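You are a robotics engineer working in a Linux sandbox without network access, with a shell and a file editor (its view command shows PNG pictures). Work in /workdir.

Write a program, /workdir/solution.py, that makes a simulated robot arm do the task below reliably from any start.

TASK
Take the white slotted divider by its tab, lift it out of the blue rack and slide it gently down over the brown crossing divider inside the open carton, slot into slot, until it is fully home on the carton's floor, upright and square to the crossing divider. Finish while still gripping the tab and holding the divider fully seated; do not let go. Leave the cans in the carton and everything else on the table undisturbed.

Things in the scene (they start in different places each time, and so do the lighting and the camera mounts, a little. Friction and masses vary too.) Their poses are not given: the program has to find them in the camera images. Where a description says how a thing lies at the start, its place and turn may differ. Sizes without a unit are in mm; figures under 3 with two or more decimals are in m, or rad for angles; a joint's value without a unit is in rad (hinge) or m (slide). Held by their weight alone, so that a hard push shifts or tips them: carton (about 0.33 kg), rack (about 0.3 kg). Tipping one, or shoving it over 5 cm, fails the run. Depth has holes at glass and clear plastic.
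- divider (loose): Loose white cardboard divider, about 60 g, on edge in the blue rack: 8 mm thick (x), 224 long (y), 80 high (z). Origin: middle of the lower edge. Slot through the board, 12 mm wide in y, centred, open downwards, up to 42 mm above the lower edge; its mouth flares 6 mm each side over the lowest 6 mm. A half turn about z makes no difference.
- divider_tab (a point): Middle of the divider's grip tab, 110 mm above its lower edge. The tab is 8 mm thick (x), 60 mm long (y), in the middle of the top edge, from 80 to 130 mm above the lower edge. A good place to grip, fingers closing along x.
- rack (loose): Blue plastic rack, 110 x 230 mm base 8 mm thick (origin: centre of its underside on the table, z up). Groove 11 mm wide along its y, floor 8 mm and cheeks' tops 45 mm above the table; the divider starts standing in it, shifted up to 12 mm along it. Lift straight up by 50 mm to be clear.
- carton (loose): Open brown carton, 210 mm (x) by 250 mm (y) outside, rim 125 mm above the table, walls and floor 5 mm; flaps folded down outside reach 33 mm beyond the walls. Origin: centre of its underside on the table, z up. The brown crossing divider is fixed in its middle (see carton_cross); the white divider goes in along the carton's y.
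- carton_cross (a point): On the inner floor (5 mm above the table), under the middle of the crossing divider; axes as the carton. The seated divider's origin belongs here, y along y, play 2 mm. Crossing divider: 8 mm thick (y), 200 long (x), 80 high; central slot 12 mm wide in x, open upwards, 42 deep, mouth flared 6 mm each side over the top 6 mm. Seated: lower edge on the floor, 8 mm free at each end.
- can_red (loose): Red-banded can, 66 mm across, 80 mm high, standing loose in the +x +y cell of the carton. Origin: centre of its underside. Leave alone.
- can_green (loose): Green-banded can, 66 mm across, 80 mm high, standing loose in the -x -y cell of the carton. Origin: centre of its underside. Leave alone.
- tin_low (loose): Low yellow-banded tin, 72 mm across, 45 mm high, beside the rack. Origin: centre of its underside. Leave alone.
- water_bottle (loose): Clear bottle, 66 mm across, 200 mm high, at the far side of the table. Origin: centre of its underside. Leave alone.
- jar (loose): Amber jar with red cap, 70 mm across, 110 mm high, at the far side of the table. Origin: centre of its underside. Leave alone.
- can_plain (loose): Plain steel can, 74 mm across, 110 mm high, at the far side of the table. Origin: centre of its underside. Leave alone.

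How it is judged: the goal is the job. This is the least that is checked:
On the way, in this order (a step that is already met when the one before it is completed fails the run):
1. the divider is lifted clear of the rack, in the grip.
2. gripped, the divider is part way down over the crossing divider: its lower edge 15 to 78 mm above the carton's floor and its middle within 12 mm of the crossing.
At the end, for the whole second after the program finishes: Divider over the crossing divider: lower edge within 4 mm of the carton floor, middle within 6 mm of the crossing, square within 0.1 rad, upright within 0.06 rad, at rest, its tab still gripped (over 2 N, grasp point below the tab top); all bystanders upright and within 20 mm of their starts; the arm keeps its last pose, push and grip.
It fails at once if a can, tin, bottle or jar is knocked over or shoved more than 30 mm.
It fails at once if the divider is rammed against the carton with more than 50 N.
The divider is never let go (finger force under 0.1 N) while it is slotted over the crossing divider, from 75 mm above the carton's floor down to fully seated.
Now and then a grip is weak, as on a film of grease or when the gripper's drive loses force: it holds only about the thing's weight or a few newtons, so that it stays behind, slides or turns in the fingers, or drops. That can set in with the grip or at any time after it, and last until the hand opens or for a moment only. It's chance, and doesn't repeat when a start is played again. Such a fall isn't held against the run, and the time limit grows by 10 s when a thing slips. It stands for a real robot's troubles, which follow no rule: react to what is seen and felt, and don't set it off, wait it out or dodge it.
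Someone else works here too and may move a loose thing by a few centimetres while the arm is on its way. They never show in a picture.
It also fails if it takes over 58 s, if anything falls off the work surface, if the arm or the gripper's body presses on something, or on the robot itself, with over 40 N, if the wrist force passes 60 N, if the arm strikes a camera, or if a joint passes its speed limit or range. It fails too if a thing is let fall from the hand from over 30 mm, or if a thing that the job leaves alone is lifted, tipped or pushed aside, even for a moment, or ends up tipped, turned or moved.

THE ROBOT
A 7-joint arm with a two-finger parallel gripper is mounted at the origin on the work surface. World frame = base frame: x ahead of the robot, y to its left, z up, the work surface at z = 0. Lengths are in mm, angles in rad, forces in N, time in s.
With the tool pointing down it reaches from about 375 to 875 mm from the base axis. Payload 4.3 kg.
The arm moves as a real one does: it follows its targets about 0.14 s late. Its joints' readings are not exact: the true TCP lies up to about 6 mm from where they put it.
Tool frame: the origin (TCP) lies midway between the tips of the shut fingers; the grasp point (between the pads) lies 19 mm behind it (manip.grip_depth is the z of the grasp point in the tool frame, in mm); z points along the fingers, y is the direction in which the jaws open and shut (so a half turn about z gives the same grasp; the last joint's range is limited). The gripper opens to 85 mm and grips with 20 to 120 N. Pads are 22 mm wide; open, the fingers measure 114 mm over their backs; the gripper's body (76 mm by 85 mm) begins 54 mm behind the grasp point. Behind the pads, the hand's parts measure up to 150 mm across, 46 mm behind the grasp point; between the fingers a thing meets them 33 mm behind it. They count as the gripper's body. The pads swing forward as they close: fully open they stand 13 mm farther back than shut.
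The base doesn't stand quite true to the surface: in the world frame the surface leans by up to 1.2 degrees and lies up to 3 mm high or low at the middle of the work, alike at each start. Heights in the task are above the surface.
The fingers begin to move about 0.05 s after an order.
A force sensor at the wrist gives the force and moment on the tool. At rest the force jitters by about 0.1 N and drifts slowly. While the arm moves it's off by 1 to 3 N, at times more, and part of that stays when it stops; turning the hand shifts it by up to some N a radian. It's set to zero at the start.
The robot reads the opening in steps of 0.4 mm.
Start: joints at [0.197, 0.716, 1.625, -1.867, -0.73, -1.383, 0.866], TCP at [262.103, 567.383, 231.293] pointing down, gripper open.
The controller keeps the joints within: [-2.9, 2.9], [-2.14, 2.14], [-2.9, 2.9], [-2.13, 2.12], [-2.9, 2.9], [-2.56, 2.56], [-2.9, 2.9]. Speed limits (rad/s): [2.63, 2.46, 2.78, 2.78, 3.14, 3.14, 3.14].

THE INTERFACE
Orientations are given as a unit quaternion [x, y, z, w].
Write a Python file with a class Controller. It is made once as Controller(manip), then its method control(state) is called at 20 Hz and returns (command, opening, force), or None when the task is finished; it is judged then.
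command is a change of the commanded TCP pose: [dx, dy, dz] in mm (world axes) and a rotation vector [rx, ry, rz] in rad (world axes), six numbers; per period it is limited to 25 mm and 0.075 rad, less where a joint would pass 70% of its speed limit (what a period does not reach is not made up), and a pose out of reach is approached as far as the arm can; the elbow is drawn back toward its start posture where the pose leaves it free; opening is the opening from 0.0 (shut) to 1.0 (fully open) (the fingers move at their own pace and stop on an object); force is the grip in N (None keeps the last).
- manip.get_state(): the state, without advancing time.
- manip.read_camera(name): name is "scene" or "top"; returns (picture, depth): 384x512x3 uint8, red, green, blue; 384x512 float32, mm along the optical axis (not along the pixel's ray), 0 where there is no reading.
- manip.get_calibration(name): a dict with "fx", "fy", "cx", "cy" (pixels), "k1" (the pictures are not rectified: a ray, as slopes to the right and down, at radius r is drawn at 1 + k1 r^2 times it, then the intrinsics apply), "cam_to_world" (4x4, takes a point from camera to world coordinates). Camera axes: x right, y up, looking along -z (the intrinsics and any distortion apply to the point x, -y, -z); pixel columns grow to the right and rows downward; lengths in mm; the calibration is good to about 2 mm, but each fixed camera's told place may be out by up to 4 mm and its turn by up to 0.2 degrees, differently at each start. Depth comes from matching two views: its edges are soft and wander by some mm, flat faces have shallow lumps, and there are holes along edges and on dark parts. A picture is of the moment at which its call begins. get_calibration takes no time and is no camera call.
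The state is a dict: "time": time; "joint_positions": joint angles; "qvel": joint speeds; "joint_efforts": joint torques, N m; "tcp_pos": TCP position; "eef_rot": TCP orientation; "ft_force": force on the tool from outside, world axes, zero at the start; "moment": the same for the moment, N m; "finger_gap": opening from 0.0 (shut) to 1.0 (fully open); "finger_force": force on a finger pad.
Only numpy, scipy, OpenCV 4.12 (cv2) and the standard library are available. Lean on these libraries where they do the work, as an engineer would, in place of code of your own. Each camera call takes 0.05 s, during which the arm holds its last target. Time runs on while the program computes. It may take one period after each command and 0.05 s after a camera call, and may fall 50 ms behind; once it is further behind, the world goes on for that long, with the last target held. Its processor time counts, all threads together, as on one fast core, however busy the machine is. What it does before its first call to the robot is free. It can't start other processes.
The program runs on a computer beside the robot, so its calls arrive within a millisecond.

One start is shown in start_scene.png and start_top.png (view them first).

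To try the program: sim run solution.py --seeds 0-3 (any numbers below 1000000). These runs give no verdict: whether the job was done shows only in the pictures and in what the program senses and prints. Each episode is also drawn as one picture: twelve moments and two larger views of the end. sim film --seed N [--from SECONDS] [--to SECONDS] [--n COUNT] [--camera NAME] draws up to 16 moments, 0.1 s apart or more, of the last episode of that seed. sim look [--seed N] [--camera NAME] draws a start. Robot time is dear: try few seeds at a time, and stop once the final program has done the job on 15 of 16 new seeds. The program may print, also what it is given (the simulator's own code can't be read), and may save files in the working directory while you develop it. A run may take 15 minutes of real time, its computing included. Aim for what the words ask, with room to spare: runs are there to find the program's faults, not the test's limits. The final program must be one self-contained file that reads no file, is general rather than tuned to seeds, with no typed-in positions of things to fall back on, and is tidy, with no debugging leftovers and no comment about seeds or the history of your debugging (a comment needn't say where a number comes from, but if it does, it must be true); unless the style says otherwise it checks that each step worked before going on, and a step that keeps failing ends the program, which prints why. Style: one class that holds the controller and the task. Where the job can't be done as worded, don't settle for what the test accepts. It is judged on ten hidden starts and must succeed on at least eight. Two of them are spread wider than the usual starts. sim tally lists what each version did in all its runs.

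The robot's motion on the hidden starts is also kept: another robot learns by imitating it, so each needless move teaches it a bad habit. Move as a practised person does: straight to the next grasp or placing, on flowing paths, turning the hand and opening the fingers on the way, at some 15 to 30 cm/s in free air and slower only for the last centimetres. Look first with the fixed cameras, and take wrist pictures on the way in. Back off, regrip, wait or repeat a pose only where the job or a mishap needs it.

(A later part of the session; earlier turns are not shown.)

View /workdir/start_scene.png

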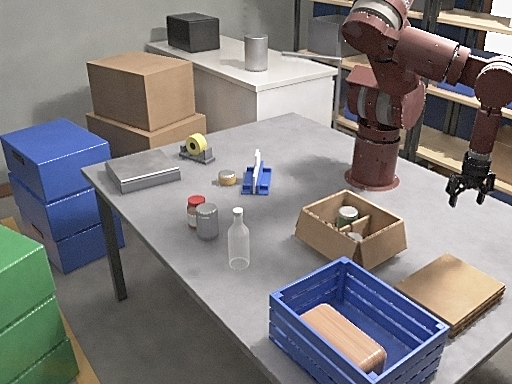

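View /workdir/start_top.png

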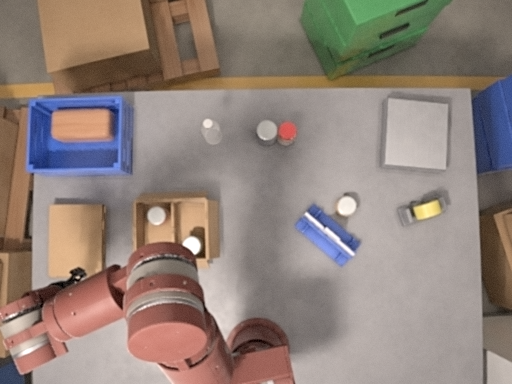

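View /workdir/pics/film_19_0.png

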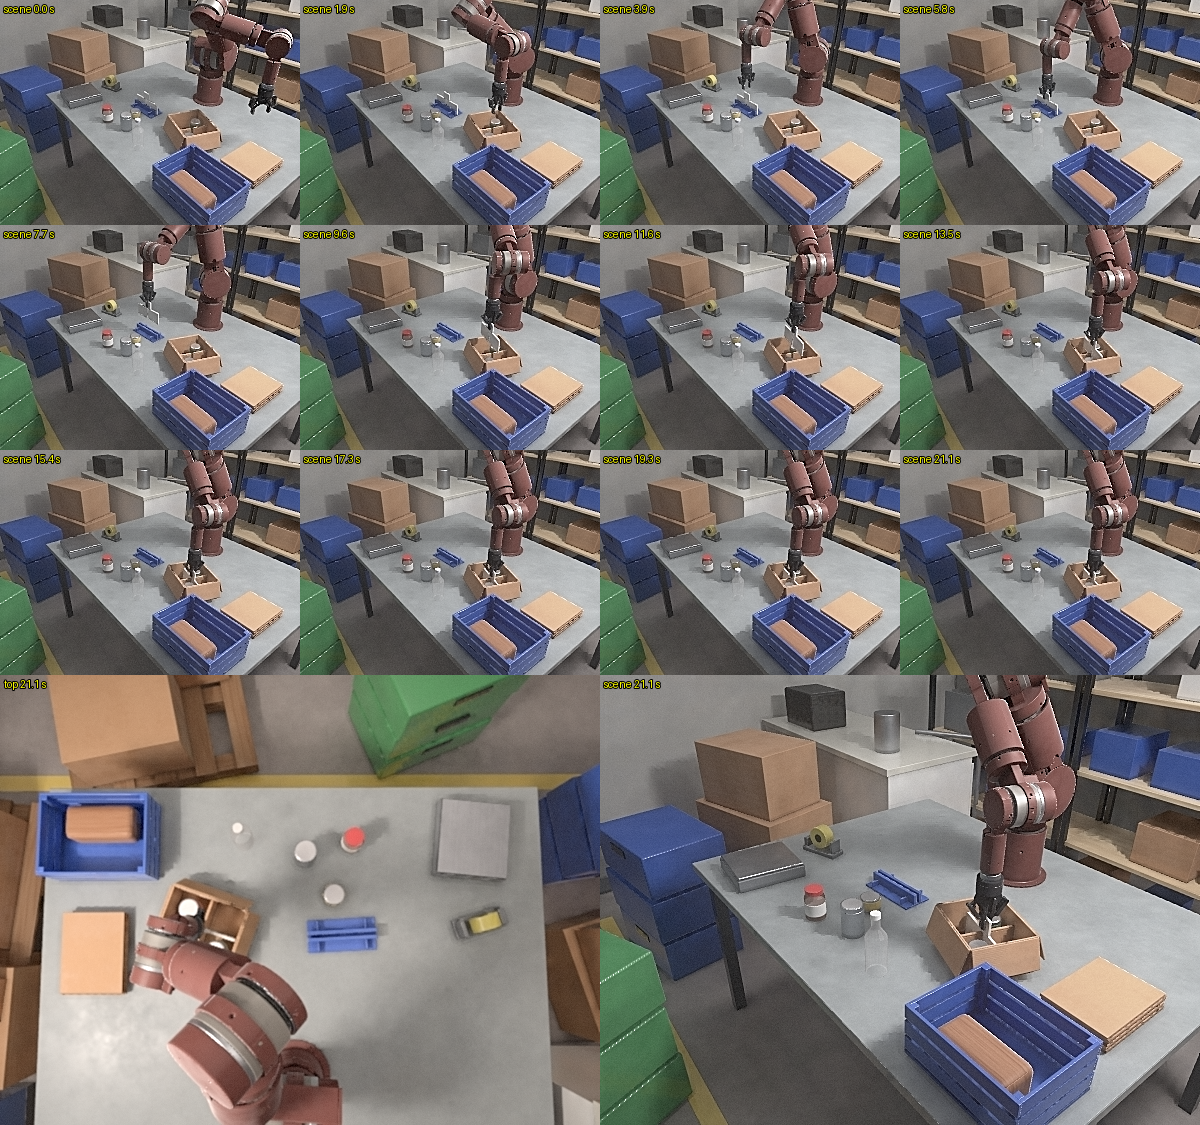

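```bash
cd /workdir; cat > tr2.py <<'E'
import pickle,sys,numpy as np
np.set_printoptions(suppress=True,linewidth=220,precision=2,floatmode='fixed')
r=pickle.load(open('d/log_%s.pkl'%sys.argv[1],'rb')); a,b=map(float,sys.argv[2:4]); k=int(sys.argv[4]) if len(sys.argv)>4 else 1
L=r['L'][:-1]
C=np.cumsum([l['c'][0][:3] for l in L],0)+[262.103,567.383,231.293]
t=np.array([l['st']['time'] for l in L]); ts=np.r_[t[1:]-.05,t[-1]]
for i,l in enumerate(L):
    st=l['st']
    if a<=st['time']<=b and i%k==0 and i:
        due=np.array([np.interp(t[i]-.14,ts+.025,c) for c in C.T])
        print('%.2f %-6s'%(st['time'],l['phase']),st['tcp_pos'],'err',st['tcp_pos']-due,'known',l['target'][:3]-C[i],st['joint_positions'],st['qvel'])
E
python3 tr2.py 4477_249 2 12.5 2
```

```text
2.10 reach  [507.07 274.14 207.96] err [0.51 6.96 1.13] known [-3.96  3.59  2.09] [-0.57  0.80  1.83 -2.06 -0.78 -1.39 -0.09] [-0.38 -0.00  0.07 -0.07  0.03  0.00 -0.35]
2.20 reach  [514.90 251.47 207.98] err [0.50 7.35 1.18] known [-3.96  3.59  2.09] [-0.62  0.80  1.84 -2.07 -0.77 -1.39 -0.13] [-0.59 -0.01  0.12 -0.11  0.05 -0.00 -0.48]
2.30 reach  [523.76 221.09 208.07] err [-0.14  9.98  1.30] known [-3.96  3.62  2.08] [-0.68  0.80  1.85 -2.08 -0.77 -1.39 -0.18] [-0.64 -0.02  0.11 -0.12  0.05  0.02 -0.45]
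2.40 reach  [530.93 191.61 207.95] err [1.19 6.87 1.18] known [-3.96  3.62  2.08] [-0.75  0.79  1.86 -2.09 -0.76 -1.39 -0.23] [-0.58 -0.04  0.08 -0.10  0.06  0.05 -0.45]
2.55 reach  [537.23 155.82 207.76] err [1.76 6.38 1.00] known [-3.96  3.62  2.08] [-0.82  0.79  1.87 -2.10 -0.75 -1.38 -0.28] [-0.39 -0.07  0.02 -0.07  0.06  0.08 -0.42]
2.65 reach  [540.05 135.18 208.04] err [1.91 9.94 1.37] known [-3.83  4.07  2.06] [-0.87  0.77  1.86 -2.11 -0.74 -1.36 -0.35] [-0.57 -0.34 -0.15 -0.08  0.28  0.49 -0.90]
2.75 reach  [541.41 109.20 207.17] err [ 1.21 18.26  0.62] known [-3.31  6.34  1.95] [-0.92  0.71  1.82 -2.12 -0.69 -1.28 -0.45] [-0.51 -0.83 -0.69 -0.05  0.57  0.85 -1.09]
2.85 reach  [541.70  74.39 206.69] err [ 1.63 10.44  0.14] known [-3.26  6.52  1.93] [-0.96  0.62  1.74 -2.12 -0.64 -1.21 -0.56] [-0.35 -0.92 -0.85 -0.00  0.54  0.68 -1.09]
3.00 reach  [541.24  31.40 210.33] err [3.39 3.15 3.70] known [-3.26  6.52  1.93] [-1.00  0.51  1.64 -2.12 -0.57 -1.13 -0.69] [-0.17 -0.45 -0.45  0.00  0.31  0.35 -0.87]
3.10 reach  [539.39  12.24 210.38] err [4.36 8.18 3.74] known [-3.26  6.52  1.93] [-1.02  0.47  1.59 -2.12 -0.53 -1.09 -0.80] [-0.25 -0.43 -0.64  0.00  0.50  0.48 -1.14]
3.20 reach  [533.66 -17.72 208.72] err [ 4.41 12.08  2.10] known [-2.96  7.00  1.95] [-1.05  0.43  1.52 -2.12 -0.49 -1.05 -0.91] [-0.26 -0.42 -0.74 -0.00  0.42  0.33 -1.01]
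3.30 reach  [526.66 -49.94 208.51] err [3.78 6.10 1.89] known [-2.96  7.00  1.95] [-1.07  0.39  1.45 -2.12 -0.45 -1.02 -1.01] [-0.18 -0.33 -0.65  0.00  0.32  0.27 -0.92]
3.45 reach  [517.96 -82.53 206.72] err [4.52 4.17 4.07] known [-2.96  7.00  1.95] [-1.08  0.35  1.36 -2.12 -0.41 -0.98 -1.11] [ 0.04 -0.14 -0.58 -0.00  0.16  0.21 -0.69]
3.55 reach  [512.74 -99.88 201.21] err [5.67 4.34 4.33] known [-2.96  7.00  1.95] [-1.07  0.34  1.28 -2.12 -0.40 -0.95 -1.19] [ 0.27 -0.08 -1.03 -0.00  0.17  0.37 -0.78]
3.65 reach  [ 503.75 -121.34  191.97] err [4.65 2.43 4.32] known [-2.93  7.00  1.97] [-1.03  0.34  1.17 -2.12 -0.38 -0.92 -1.26] [ 0.37 -0.01 -1.08  0.00  0.09  0.29 -0.57]
3.80 reach  [ 493.53 -141.24  182.21] err [ 1.08 -3.36  4.49] known [-2.93  7.00  1.97] [-0.99  0.34  1.05 -2.12 -0.38 -0.89 -1.32] [ 0.24  0.02 -0.46  0.00  0.02  0.16 -0.32]
3.90 reach  [ 492.54 -145.26  176.78] err [3.89 0.15 5.79] known [-2.53  6.77  2.29] [-0.96  0.34  1.00 -2.12 -0.38 -0.87 -1.36] [ 0.30  0.07 -0.58  0.00  0.01  0.26 -0.29]
4.00 reach  [ 488.86 -151.92  169.40] err [ 3.47 -0.41  5.41] known [-2.02  6.38  2.64] [-0.93  0.35  0.94 -2.12 -0.38 -0.84 -1.38] [ 0.26  0.09 -0.53  0.00 -0.00  0.16 -0.18]
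4.10 reach  [ 485.12 -156.48  163.07] err [ 1.49 -2.33  3.65] known [-1.75  5.86  2.82] [-0.91  0.36  0.90 -2.12 -0.38 -0.83 -1.39] [ 0.24  0.08 -0.39 -0.00 -0.00  0.16 -0.12]
4.25 reach  [ 484.07 -156.46  153.19] err [ 1.97 -0.86  6.08] known [-1.32  5.15  3.58] [-0.87  0.37  0.84 -2.12 -0.38 -0.80 -1.41] [ 0.31  0.12 -0.41  0.00 -0.02  0.20 -0.06]
4.35 reach  [ 485.05 -156.08  142.36] err [ 3.64 -0.26  7.69] known [-0.89  4.64  4.44] [-0.82  0.39  0.78 -2.12 -0.38 -0.77 -1.41] [ 0.54  0.25 -0.72 -0.00 -0.12  0.41 -0.04]
4.45 reach  [ 483.21 -157.62  127.18] err [ 2.38 -1.95  7.41] known [-0.74  4.46  4.69] [-0.77  0.42  0.71 -2.12 -0.39 -0.73 -1.41] [ 0.47  0.27 -0.65  0.00 -0.09  0.30 -0.02]
4.55 reach  [ 480.39 -157.39  114.54] err [-0.05 -2.07  4.21] known [-0.74  4.46  4.69] [-0.73  0.44  0.66 -2.12 -0.40 -0.71 -1.42] [ 0.30  0.19 -0.37  0.00 -0.05  0.22 -0.01]
4.65 reach  [ 480.76 -155.49  106.58] err [ 0.56 -0.40  3.04] known [-0.74  4.46  4.69] [-0.71  0.46  0.63 -2.12 -0.41 -0.69 -1.42] [ 0.18  0.12 -0.20  0.00 -0.05  0.17 -0.00]
4.75 reach  [ 482.03 -154.66  101.89] err [1.93 0.32 2.85] known [-0.74  4.46  4.69] [-0.69  0.47  0.62 -2.12 -0.41 -0.68 -1.42] [ 0.10  0.07 -0.13  0.00 -0.04  0.11  0.00]
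4.85 reach  [ 482.23 -155.10   98.93] err [ 2.18 -0.16  2.59] known [-0.73  4.44  4.68] [-0.68  0.47  0.60 -2.12 -0.41 -0.67 -1.42] [ 0.06  0.05 -0.09 -0.00 -0.02  0.06  0.00]
4.95 reach  [ 481.81 -155.71   96.91] err [ 1.78 -0.78  2.04] known [-0.58  4.16  4.56] [-0.68  0.48  0.60 -2.12 -0.42 -0.66 -1.42] [ 0.03  0.03 -0.06 -0.01 -0.01  0.04 -0.00]
5.05 reach  [ 481.50 -155.74   95.67] err [ 1.50 -0.86  1.51] known [-0.43  3.78  4.35] [-0.68  0.48  0.59 -2.12 -0.42 -0.66 -1.42] [ 0.02  0.02 -0.03 -0.00 -0.00  0.02 -0.00]
5.15 reach  [ 481.54 -155.37   95.11] err [ 1.63 -0.68  1.20] known [-0.02  2.89  3.74] [-0.67  0.48  0.59 -2.12 -0.42 -0.66 -1.42] [ 0.02  0.01 -0.02 -0.00 -0.00  0.01  0.00]
5.25 reach  [ 481.50 -155.12   94.92] err [ 1.72 -0.71  1.00] known [0.49 1.84 2.96] [-0.67  0.48  0.59 -2.12 -0.42 -0.66 -1.42] [ 0.03 -0.00 -0.03 -0.00  0.00  0.00 -0.00]
5.35 reach  [ 481.25 -154.93   94.81] err [ 1.78 -1.20  0.50] known [0.49 1.84 2.96] [-0.67  0.48  0.59 -2.12 -0.42 -0.66 -1.42] [ 0.04  0.00 -0.04 -0.00 -0.00  0.00 -0.03]
5.45 reach  [ 480.64 -154.17   94.61] err [ 1.53 -1.20 -0.22] known [0.49 1.84 2.96] [-0.67  0.48  0.58 -2.12 -0.41 -0.66 -1.42] [ 0.04 -0.00 -0.03  0.00  0.05  0.00 -0.02]
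5.55 reach  [ 479.94 -152.90   94.33] err [ 1.01 -0.31 -0.76] known [0.49 1.84 2.96] [-0.66  0.48  0.58 -2.12 -0.41 -0.66 -1.42] [ 0.02 -0.00 -0.01  0.00  0.03  0.00 -0.01]
5.65 reach  [ 479.84 -152.41   94.44] err [ 0.99  0.01 -0.76] known [0.63 1.32 1.92] [-0.66  0.48  0.58 -2.12 -0.41 -0.66 -1.42] [ 0.01 -0.01 -0.00 -0.00  0.01  0.00 -0.01]
5.75 reach  [ 480.06 -152.34   95.06] err [ 1.27 -0.07 -0.33] known [0.76 0.99 1.35] [-0.66  0.48  0.58 -2.12 -0.41 -0.66 -1.42] [ 0.00 -0.02 -0.00  0.00  0.02  0.00 -0.01]
5.85 reach  [ 480.34 -152.27   95.99] err [ 1.64 -0.31  0.03] known [0.92 0.73 1.04] [-0.66  0.48  0.58 -2.12 -0.41 -0.66 -1.42] [ 0.00 -0.02  0.00 -0.00  0.02 -0.00 -0.01]
5.95 reach  [ 480.67 -152.00   96.89] err [ 2.09 -0.35  0.37] known [1.01 0.63 0.95] [-0.66  0.47  0.58 -2.12 -0.40 -0.66 -1.42] [ 0.01 -0.02 -0.00  0.00  0.02  0.00 -0.01]
6.05 reach  [ 480.88 -151.63   97.50] err [ 2.44 -0.27  0.58] known [1.23 0.48 0.88] [-0.66  0.47  0.58 -2.12 -0.40 -0.66 -1.42] [ 0.01 -0.01 -0.01  0.00  0.01  0.00 -0.01]
6.15 grip   [ 480.76 -151.44   97.73] err [ 2.45 -0.25  0.59] known [1.38 0.39 0.84] [-0.66  0.47  0.58 -2.12 -0.40 -0.66 -1.42] [ 0.01 -0.00 -0.01 -0.00  0.01  0.00 -0.01]
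6.25 grip   [ 480.52 -151.32   97.76] err [ 2.33 -0.25  0.52] known [1.45 0.34 0.81] [-0.66  0.47  0.58 -2.12 -0.40 -0.66 -1.43] [ 0.01 -0.00 -0.01 -0.00  0.01 -0.00 -0.01]
6.35 grip   [ 480.35 -151.19   97.71] err [ 2.25 -0.18  0.44] known [1.47 0.33 0.81] [-0.66  0.47  0.58 -2.12 -0.40 -0.66 -1.43] [ 0.01 -0.00 -0.01 -0.00  0.00  0.00 -0.01]
6.45 grip   [ 480.24 -151.13   97.71] err [ 2.21 -0.15  0.42] known [1.47 0.33 0.81] [-0.66  0.47  0.58 -2.12 -0.40 -0.66 -1.43] [ 0.00 -0.00 -0.00  0.00  0.00 -0.00 -0.00]
6.55 grip   [ 479.92 -151.13   97.72] err [ 1.92 -0.18  0.42] known [1.47 0.33 0.81] [-0.66  0.47  0.57 -2.12 -0.40 -0.66 -1.43] [ 0.00 -0.00 -0.00  0.00  0.00 -0.01 -0.00]
6.65 lift   [ 479.52 -151.25   97.79] err [ 1.54 -0.31  0.49] known [1.47 0.33 0.81] [-0.66  0.47  0.57 -2.12 -0.40 -0.66 -1.43] [ 0.00 -0.00 -0.00  0.00  0.01 -0.01  0.22]
6.75 lift   [ 479.34 -151.16   97.94] err [ 1.36 -0.23  0.64] known [1.47 0.33 0.81] [-0.66  0.47  0.57 -2.12 -0.40 -0.66 -1.43] [ 0.00 -0.01 -0.00  0.00  0.05 -0.02  0.13]
6.85 lift   [ 476.63 -150.94  100.09] err [-1.34 -0.01 -1.42] known [1.47 0.33 0.81] [-0.66  0.47  0.58 -2.12 -0.39 -0.67 -1.43] [-0.02 -0.10  0.03 -0.00  0.13 -0.15 -0.10]
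6.95 lift   [ 472.82 -149.44  106.44] err [-5.15  1.49 -4.07] known [0.94 0.40 0.20] [-0.66  0.45  0.58 -2.12 -0.37 -0.69 -1.45] [-0.09 -0.19  0.14  0.00  0.19 -0.21 -0.13]
7.10 lift   [ 469.73 -147.77  119.72] err [-8.36  3.17 -5.07] known [-0.33  0.78 -1.16] [-0.68  0.42  0.61 -2.12 -0.35 -0.72 -1.46] [-0.10 -0.18  0.11  0.02  0.14 -0.18 -0.15]
7.20 lift   [ 467.05 -148.63  131.69] err [-11.53   2.42  -7.17] known [-1.81  1.05 -2.85] [-0.69  0.40  0.62 -2.11 -0.33 -0.75 -1.49] [-0.16 -0.28  0.16  0.18  0.35 -0.48 -0.26]
7.35 carry  [ 470.15 -149.34  162.13] err [-9.80  2.05 -9.80] known [-2.75  1.30 -1.34] [-0.71  0.35  0.64 -2.08 -0.27 -0.82 -1.52] [-0.13 -0.31  0.15  0.22  0.25 -0.35 -0.17]
7.45 carry  [ 473.11 -150.29  179.73] err [-7.51  1.22 -4.30] known [-2.87  1.18 -4.22] [-0.72  0.32  0.66 -2.06 -0.25 -0.86 -1.54] [-0.11 -0.27  0.11  0.21  0.27 -0.47 -0.22]
7.55 carry  [ 471.40 -148.71  199.18] err [-10.18   1.02 -10.03] known [-3.05  1.15 -4.46] [-0.73  0.30  0.67 -2.03 -0.22 -0.91 -1.56] [-0.06 -0.29  0.10  0.27  0.30 -0.50 -0.03]
7.70 carry  [ 478.87 -144.17  223.07] err [-7.11 -3.70 -4.15] known [-3.15  0.99 -4.53] [-0.73  0.26  0.68 -2.00 -0.19 -0.96 -1.54] [ 0.06 -0.11  0.03  0.18  0.07 -0.19  0.39]
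7.80 carry  [ 484.12 -133.69  232.05] err [-8.41 -7.60 -4.09] known [-4.04 -0.70 -4.86] [-0.71  0.26  0.68 -1.98 -0.19 -0.98 -1.46] [ 0.34 -0.04  0.04  0.22  0.09 -0.31  1.05]
7.95 carry  [499.28 -98.40 243.07] err [ -8.97 -11.78  -4.15] known [-3.66  1.88 -4.59] [-0.65  0.25  0.70 -1.95 -0.18 -1.02 -1.31] [ 0.37  0.00  0.13  0.14 -0.00 -0.11  0.74]
8.05 carry  [506.86 -76.52 246.86] err [-6.24 -4.65 -2.43] known [-5.27 -3.49 -5.01] [-0.62  0.25  0.71 -1.94 -0.18 -1.03 -1.22] [ 0.37  0.00  0.14  0.09  0.00 -0.12  1.19]
8.15 carry  [513.63 -47.84 250.05] err [ -9.48 -11.62  -2.31] known [-5.43 -3.90 -4.95] [-0.58  0.26  0.73 -1.93 -0.18 -1.04 -1.10] [ 0.45  0.04  0.22  0.11 -0.06 -0.10  1.10]
8.30 carry  [523.74  -7.28 252.54] err [-6.67 -7.53 -0.85] known [-5.43 -3.90 -4.95] [-0.52  0.26  0.76 -1.92 -0.19 -1.05 -0.97] [ 0.27  0.05  0.18  0.04 -0.07 -0.04  0.76]
8.40 carry  [526.79  15.82 252.56] err [-7.12 -8.52 -1.29] known [-5.43 -3.90 -4.95] [-0.49  0.27  0.78 -1.91 -0.20 -1.05 -0.88] [ 0.37  0.08  0.23  0.06 -0.12 -0.08  0.91]
8.55 carry  [531.50  60.61 253.00] err [ -6.24 -11.42  -1.33] known [-5.60  0.32 -4.82] [-0.43  0.28  0.82 -1.90 -0.22 -1.06 -0.77] [ 0.28  0.07  0.26  0.04 -0.09 -0.04  0.49]
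8.65 carry  [532.07  83.13 252.96] err [-5.90 -4.42 -1.38] known [-5.51 -4.43 -4.85] [-0.41  0.29  0.84 -1.90 -0.23 -1.07 -0.71] [ 0.28  0.06  0.22  0.03 -0.11 -0.05  0.73]
8.75 carry  [531.50 110.34 253.06] err [ -5.30 -14.24  -1.46] known [-5.49 -5.03 -4.74] [-0.37  0.29  0.87 -1.90 -0.24 -1.07 -0.64] [ 0.38  0.08  0.30  0.04 -0.16 -0.06  0.71]
8.90 carry  [528.20 152.13 253.19] err [-4.61 -9.42 -1.35] known [-5.49 -5.03 -4.74] [-0.33  0.31  0.91 -1.89 -0.26 -1.08 -0.55] [ 0.24  0.06  0.22  0.03 -0.08 -0.04  0.54]
9.00 carry  [524.39 174.96 253.07] err [ -4.47 -10.61  -1.43] known [-5.46 -5.16 -4.71] [-0.30  0.31  0.93 -1.89 -0.27 -1.08 -0.49] [ 0.34  0.10  0.25  0.05 -0.15 -0.09  0.70]
9.15 carry  [516.15 216.56 253.07] err [ -2.93 -11.39  -1.39] known [-6.14 -3.24 -4.86] [-0.25  0.33  0.98 -1.88 -0.29 -1.10 -0.40] [ 0.23  0.08  0.25  0.03 -0.09 -0.04  0.37]
9.25 carry  [511.12 234.48 252.54] err [-4.61 -4.82 -1.51] known [-5.32 -5.78 -4.59] [-0.23  0.33  1.00 -1.88 -0.30 -1.10 -0.36] [ 0.19  0.07  0.18  0.00 -0.11 -0.02  0.51]
9.35 carry  [506.65 252.22 251.32] err [ -1.30 -10.52   0.21] known [-5.30 -5.82 -4.57] [-0.21  0.34  1.02 -1.88 -0.32 -1.10 -0.31] [ 0.21  0.09  0.21  0.00 -0.15  0.00  0.45]
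9.55 carry  [499.87 277.44 248.28] err [-0.71 -4.11  2.12] known [-5.25 -5.78 -4.49] [-0.19  0.36  1.05 -1.88 -0.34 -1.10 -0.25] [ 0.05  0.06  0.08 -0.01 -0.09 -0.00  0.19]
9.75 carry  [496.11 289.28 242.46] err [ 1.74 -6.09  1.53] known [-4.56 -6.22 -3.83] [-0.17  0.37  1.06 -1.89 -0.36 -1.09 -0.21] [ 0.08  0.06  0.08 -0.05 -0.07  0.07  0.15]
9.95 carry  [490.76 300.33 237.37] err [-0.15 -1.36  0.45] known [-4.55 -6.21 -3.82] [-0.16  0.38  1.08 -1.90 -0.37 -1.08 -0.18] [ 0.01  0.02  0.06 -0.05 -0.04  0.05  0.08]
10.15 carry  [488.68 304.23 235.54] err [-1.18  1.18  0.33] known [-4.31 -5.78 -3.54] [-0.16  0.38  1.09 -1.90 -0.37 -1.07 -0.17] [-0.01  0.00  0.05 -0.03 -0.02  0.02  0.04]
10.35 carry  [488.86 304.39 234.99] err [-0.75  1.31  0.41] known [-3.87 -4.80 -2.99] [-0.17  0.38  1.10 -1.91 -0.38 -1.07 -0.16] [-0.05  0.00  0.05 -0.02 -0.02  0.01  0.02]
10.55 carry  [489.47 302.41 234.17] err [0.04 0.08 0.14] known [-3.39 -4.13 -2.58] [-0.18  0.38  1.11 -1.91 -0.38 -1.07 -0.16] [-0.04  0.00  0.04 -0.03 -0.01  0.01  0.02]
10.75 carry  [489.10 301.66 233.41] err [ 0.05 -0.03 -0.13] known [-3.10 -3.79 -2.36] [-0.19  0.38  1.11 -1.92 -0.38 -1.06 -0.15] [-0.03  0.00  0.04 -0.02 -0.01  0.01  0.02]
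10.95 carry  [488.71 301.43 232.97] err [-0.06  0.15 -0.29] known [-2.94 -3.58 -2.25] [-0.19  0.38  1.12 -1.92 -0.39 -1.06 -0.15] [-0.03 -0.00  0.04 -0.02 -0.01  0.01  0.01]
11.15 carry  [488.45 301.12 232.66] err [-0.14  0.04 -0.48] known [-2.45 -2.95 -1.94] [-0.20  0.38  1.13 -1.93 -0.39 -1.06 -0.14] [-0.03  0.00  0.03 -0.01 -0.01  0.00  0.01]
11.35 carry  [488.24 300.92 232.39] err [ 0.01  0.30 -0.53] known [-2.06 -2.44 -1.70] [-0.20  0.38  1.14 -1.93 -0.39 -1.06 -0.14] [-0.03  0.00  0.03 -0.02 -0.00  0.01  0.01]
11.55 carry  [487.43 300.03 231.96] err [-0.20 -0.04 -0.65] known [-1.80 -2.10 -1.55] [-0.21  0.38  1.14 -1.94 -0.39 -1.06 -0.14] [-0.02 -0.01  0.03 -0.02 -0.01  0.00  0.01]
11.70 insert [487.57 299.96 232.41] err [ 0.02  0.02 -0.12] known [-1.56 -1.82 -1.36] [-0.21  0.38  1.15 -1.94 -0.39 -1.06 -0.14] [-0.02 -0.00  0.03 -0.01 -0.02  0.02  0.04]
11.85 insert [489.20 300.09 228.16] err [ 2.58 -0.32  5.16] known [-1.22 -1.69 -0.70] [-0.21  0.38  1.15 -1.95 -0.41 -1.04 -0.12] [ 0.00  0.07 -0.00 -0.12 -0.13  0.11  0.07]
11.95 insert [487.80 299.25 221.34] err [ 1.33 -1.22  2.36] known [-1.00 -1.65 -0.15] [-0.21  0.39  1.15 -1.96 -0.42 -1.03 -0.11] [ 0.04  0.12 -0.02 -0.11 -0.13  0.13  0.13]
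12.10 insert [486.06 300.00 208.39] err [ 0.11 -0.43  1.66] known [-1.00 -1.65 -0.15] [-0.20  0.41  1.14 -1.98 -0.44 -1.01 -0.10] [ 0.07  0.11 -0.08 -0.08 -0.10  0.10  0.10]
12.25 insert [485.90 300.21 197.87] err [ 0.18 -0.15  1.76] known [-1.00 -1.65 -0.15] [-0.19  0.43  1.13 -1.99 -0.46 -0.99 -0.08] [ 0.06  0.08 -0.07 -0.08 -0.12  0.11  0.07]
12.35 insert [485.36 300.08 192.86] err [-0.39 -0.28 -0.06] known [-1.00 -1.65 -0.15] [-0.18  0.43  1.12 -1.99 -0.47 -0.98 -0.08] [ 0.05  0.07 -0.05 -0.06 -0.10  0.09  0.09]
12.50 insert [485.73 300.70 186.22] err [-0.07  0.33  1.35] known [-1.00 -1.65 -0.15] [-0.18  0.44  1.11 -2.00 -0.48 -0.97 -0.07] [ 0.03  0.06 -0.04 -0.04 -0.07  0.06  0.06]
```

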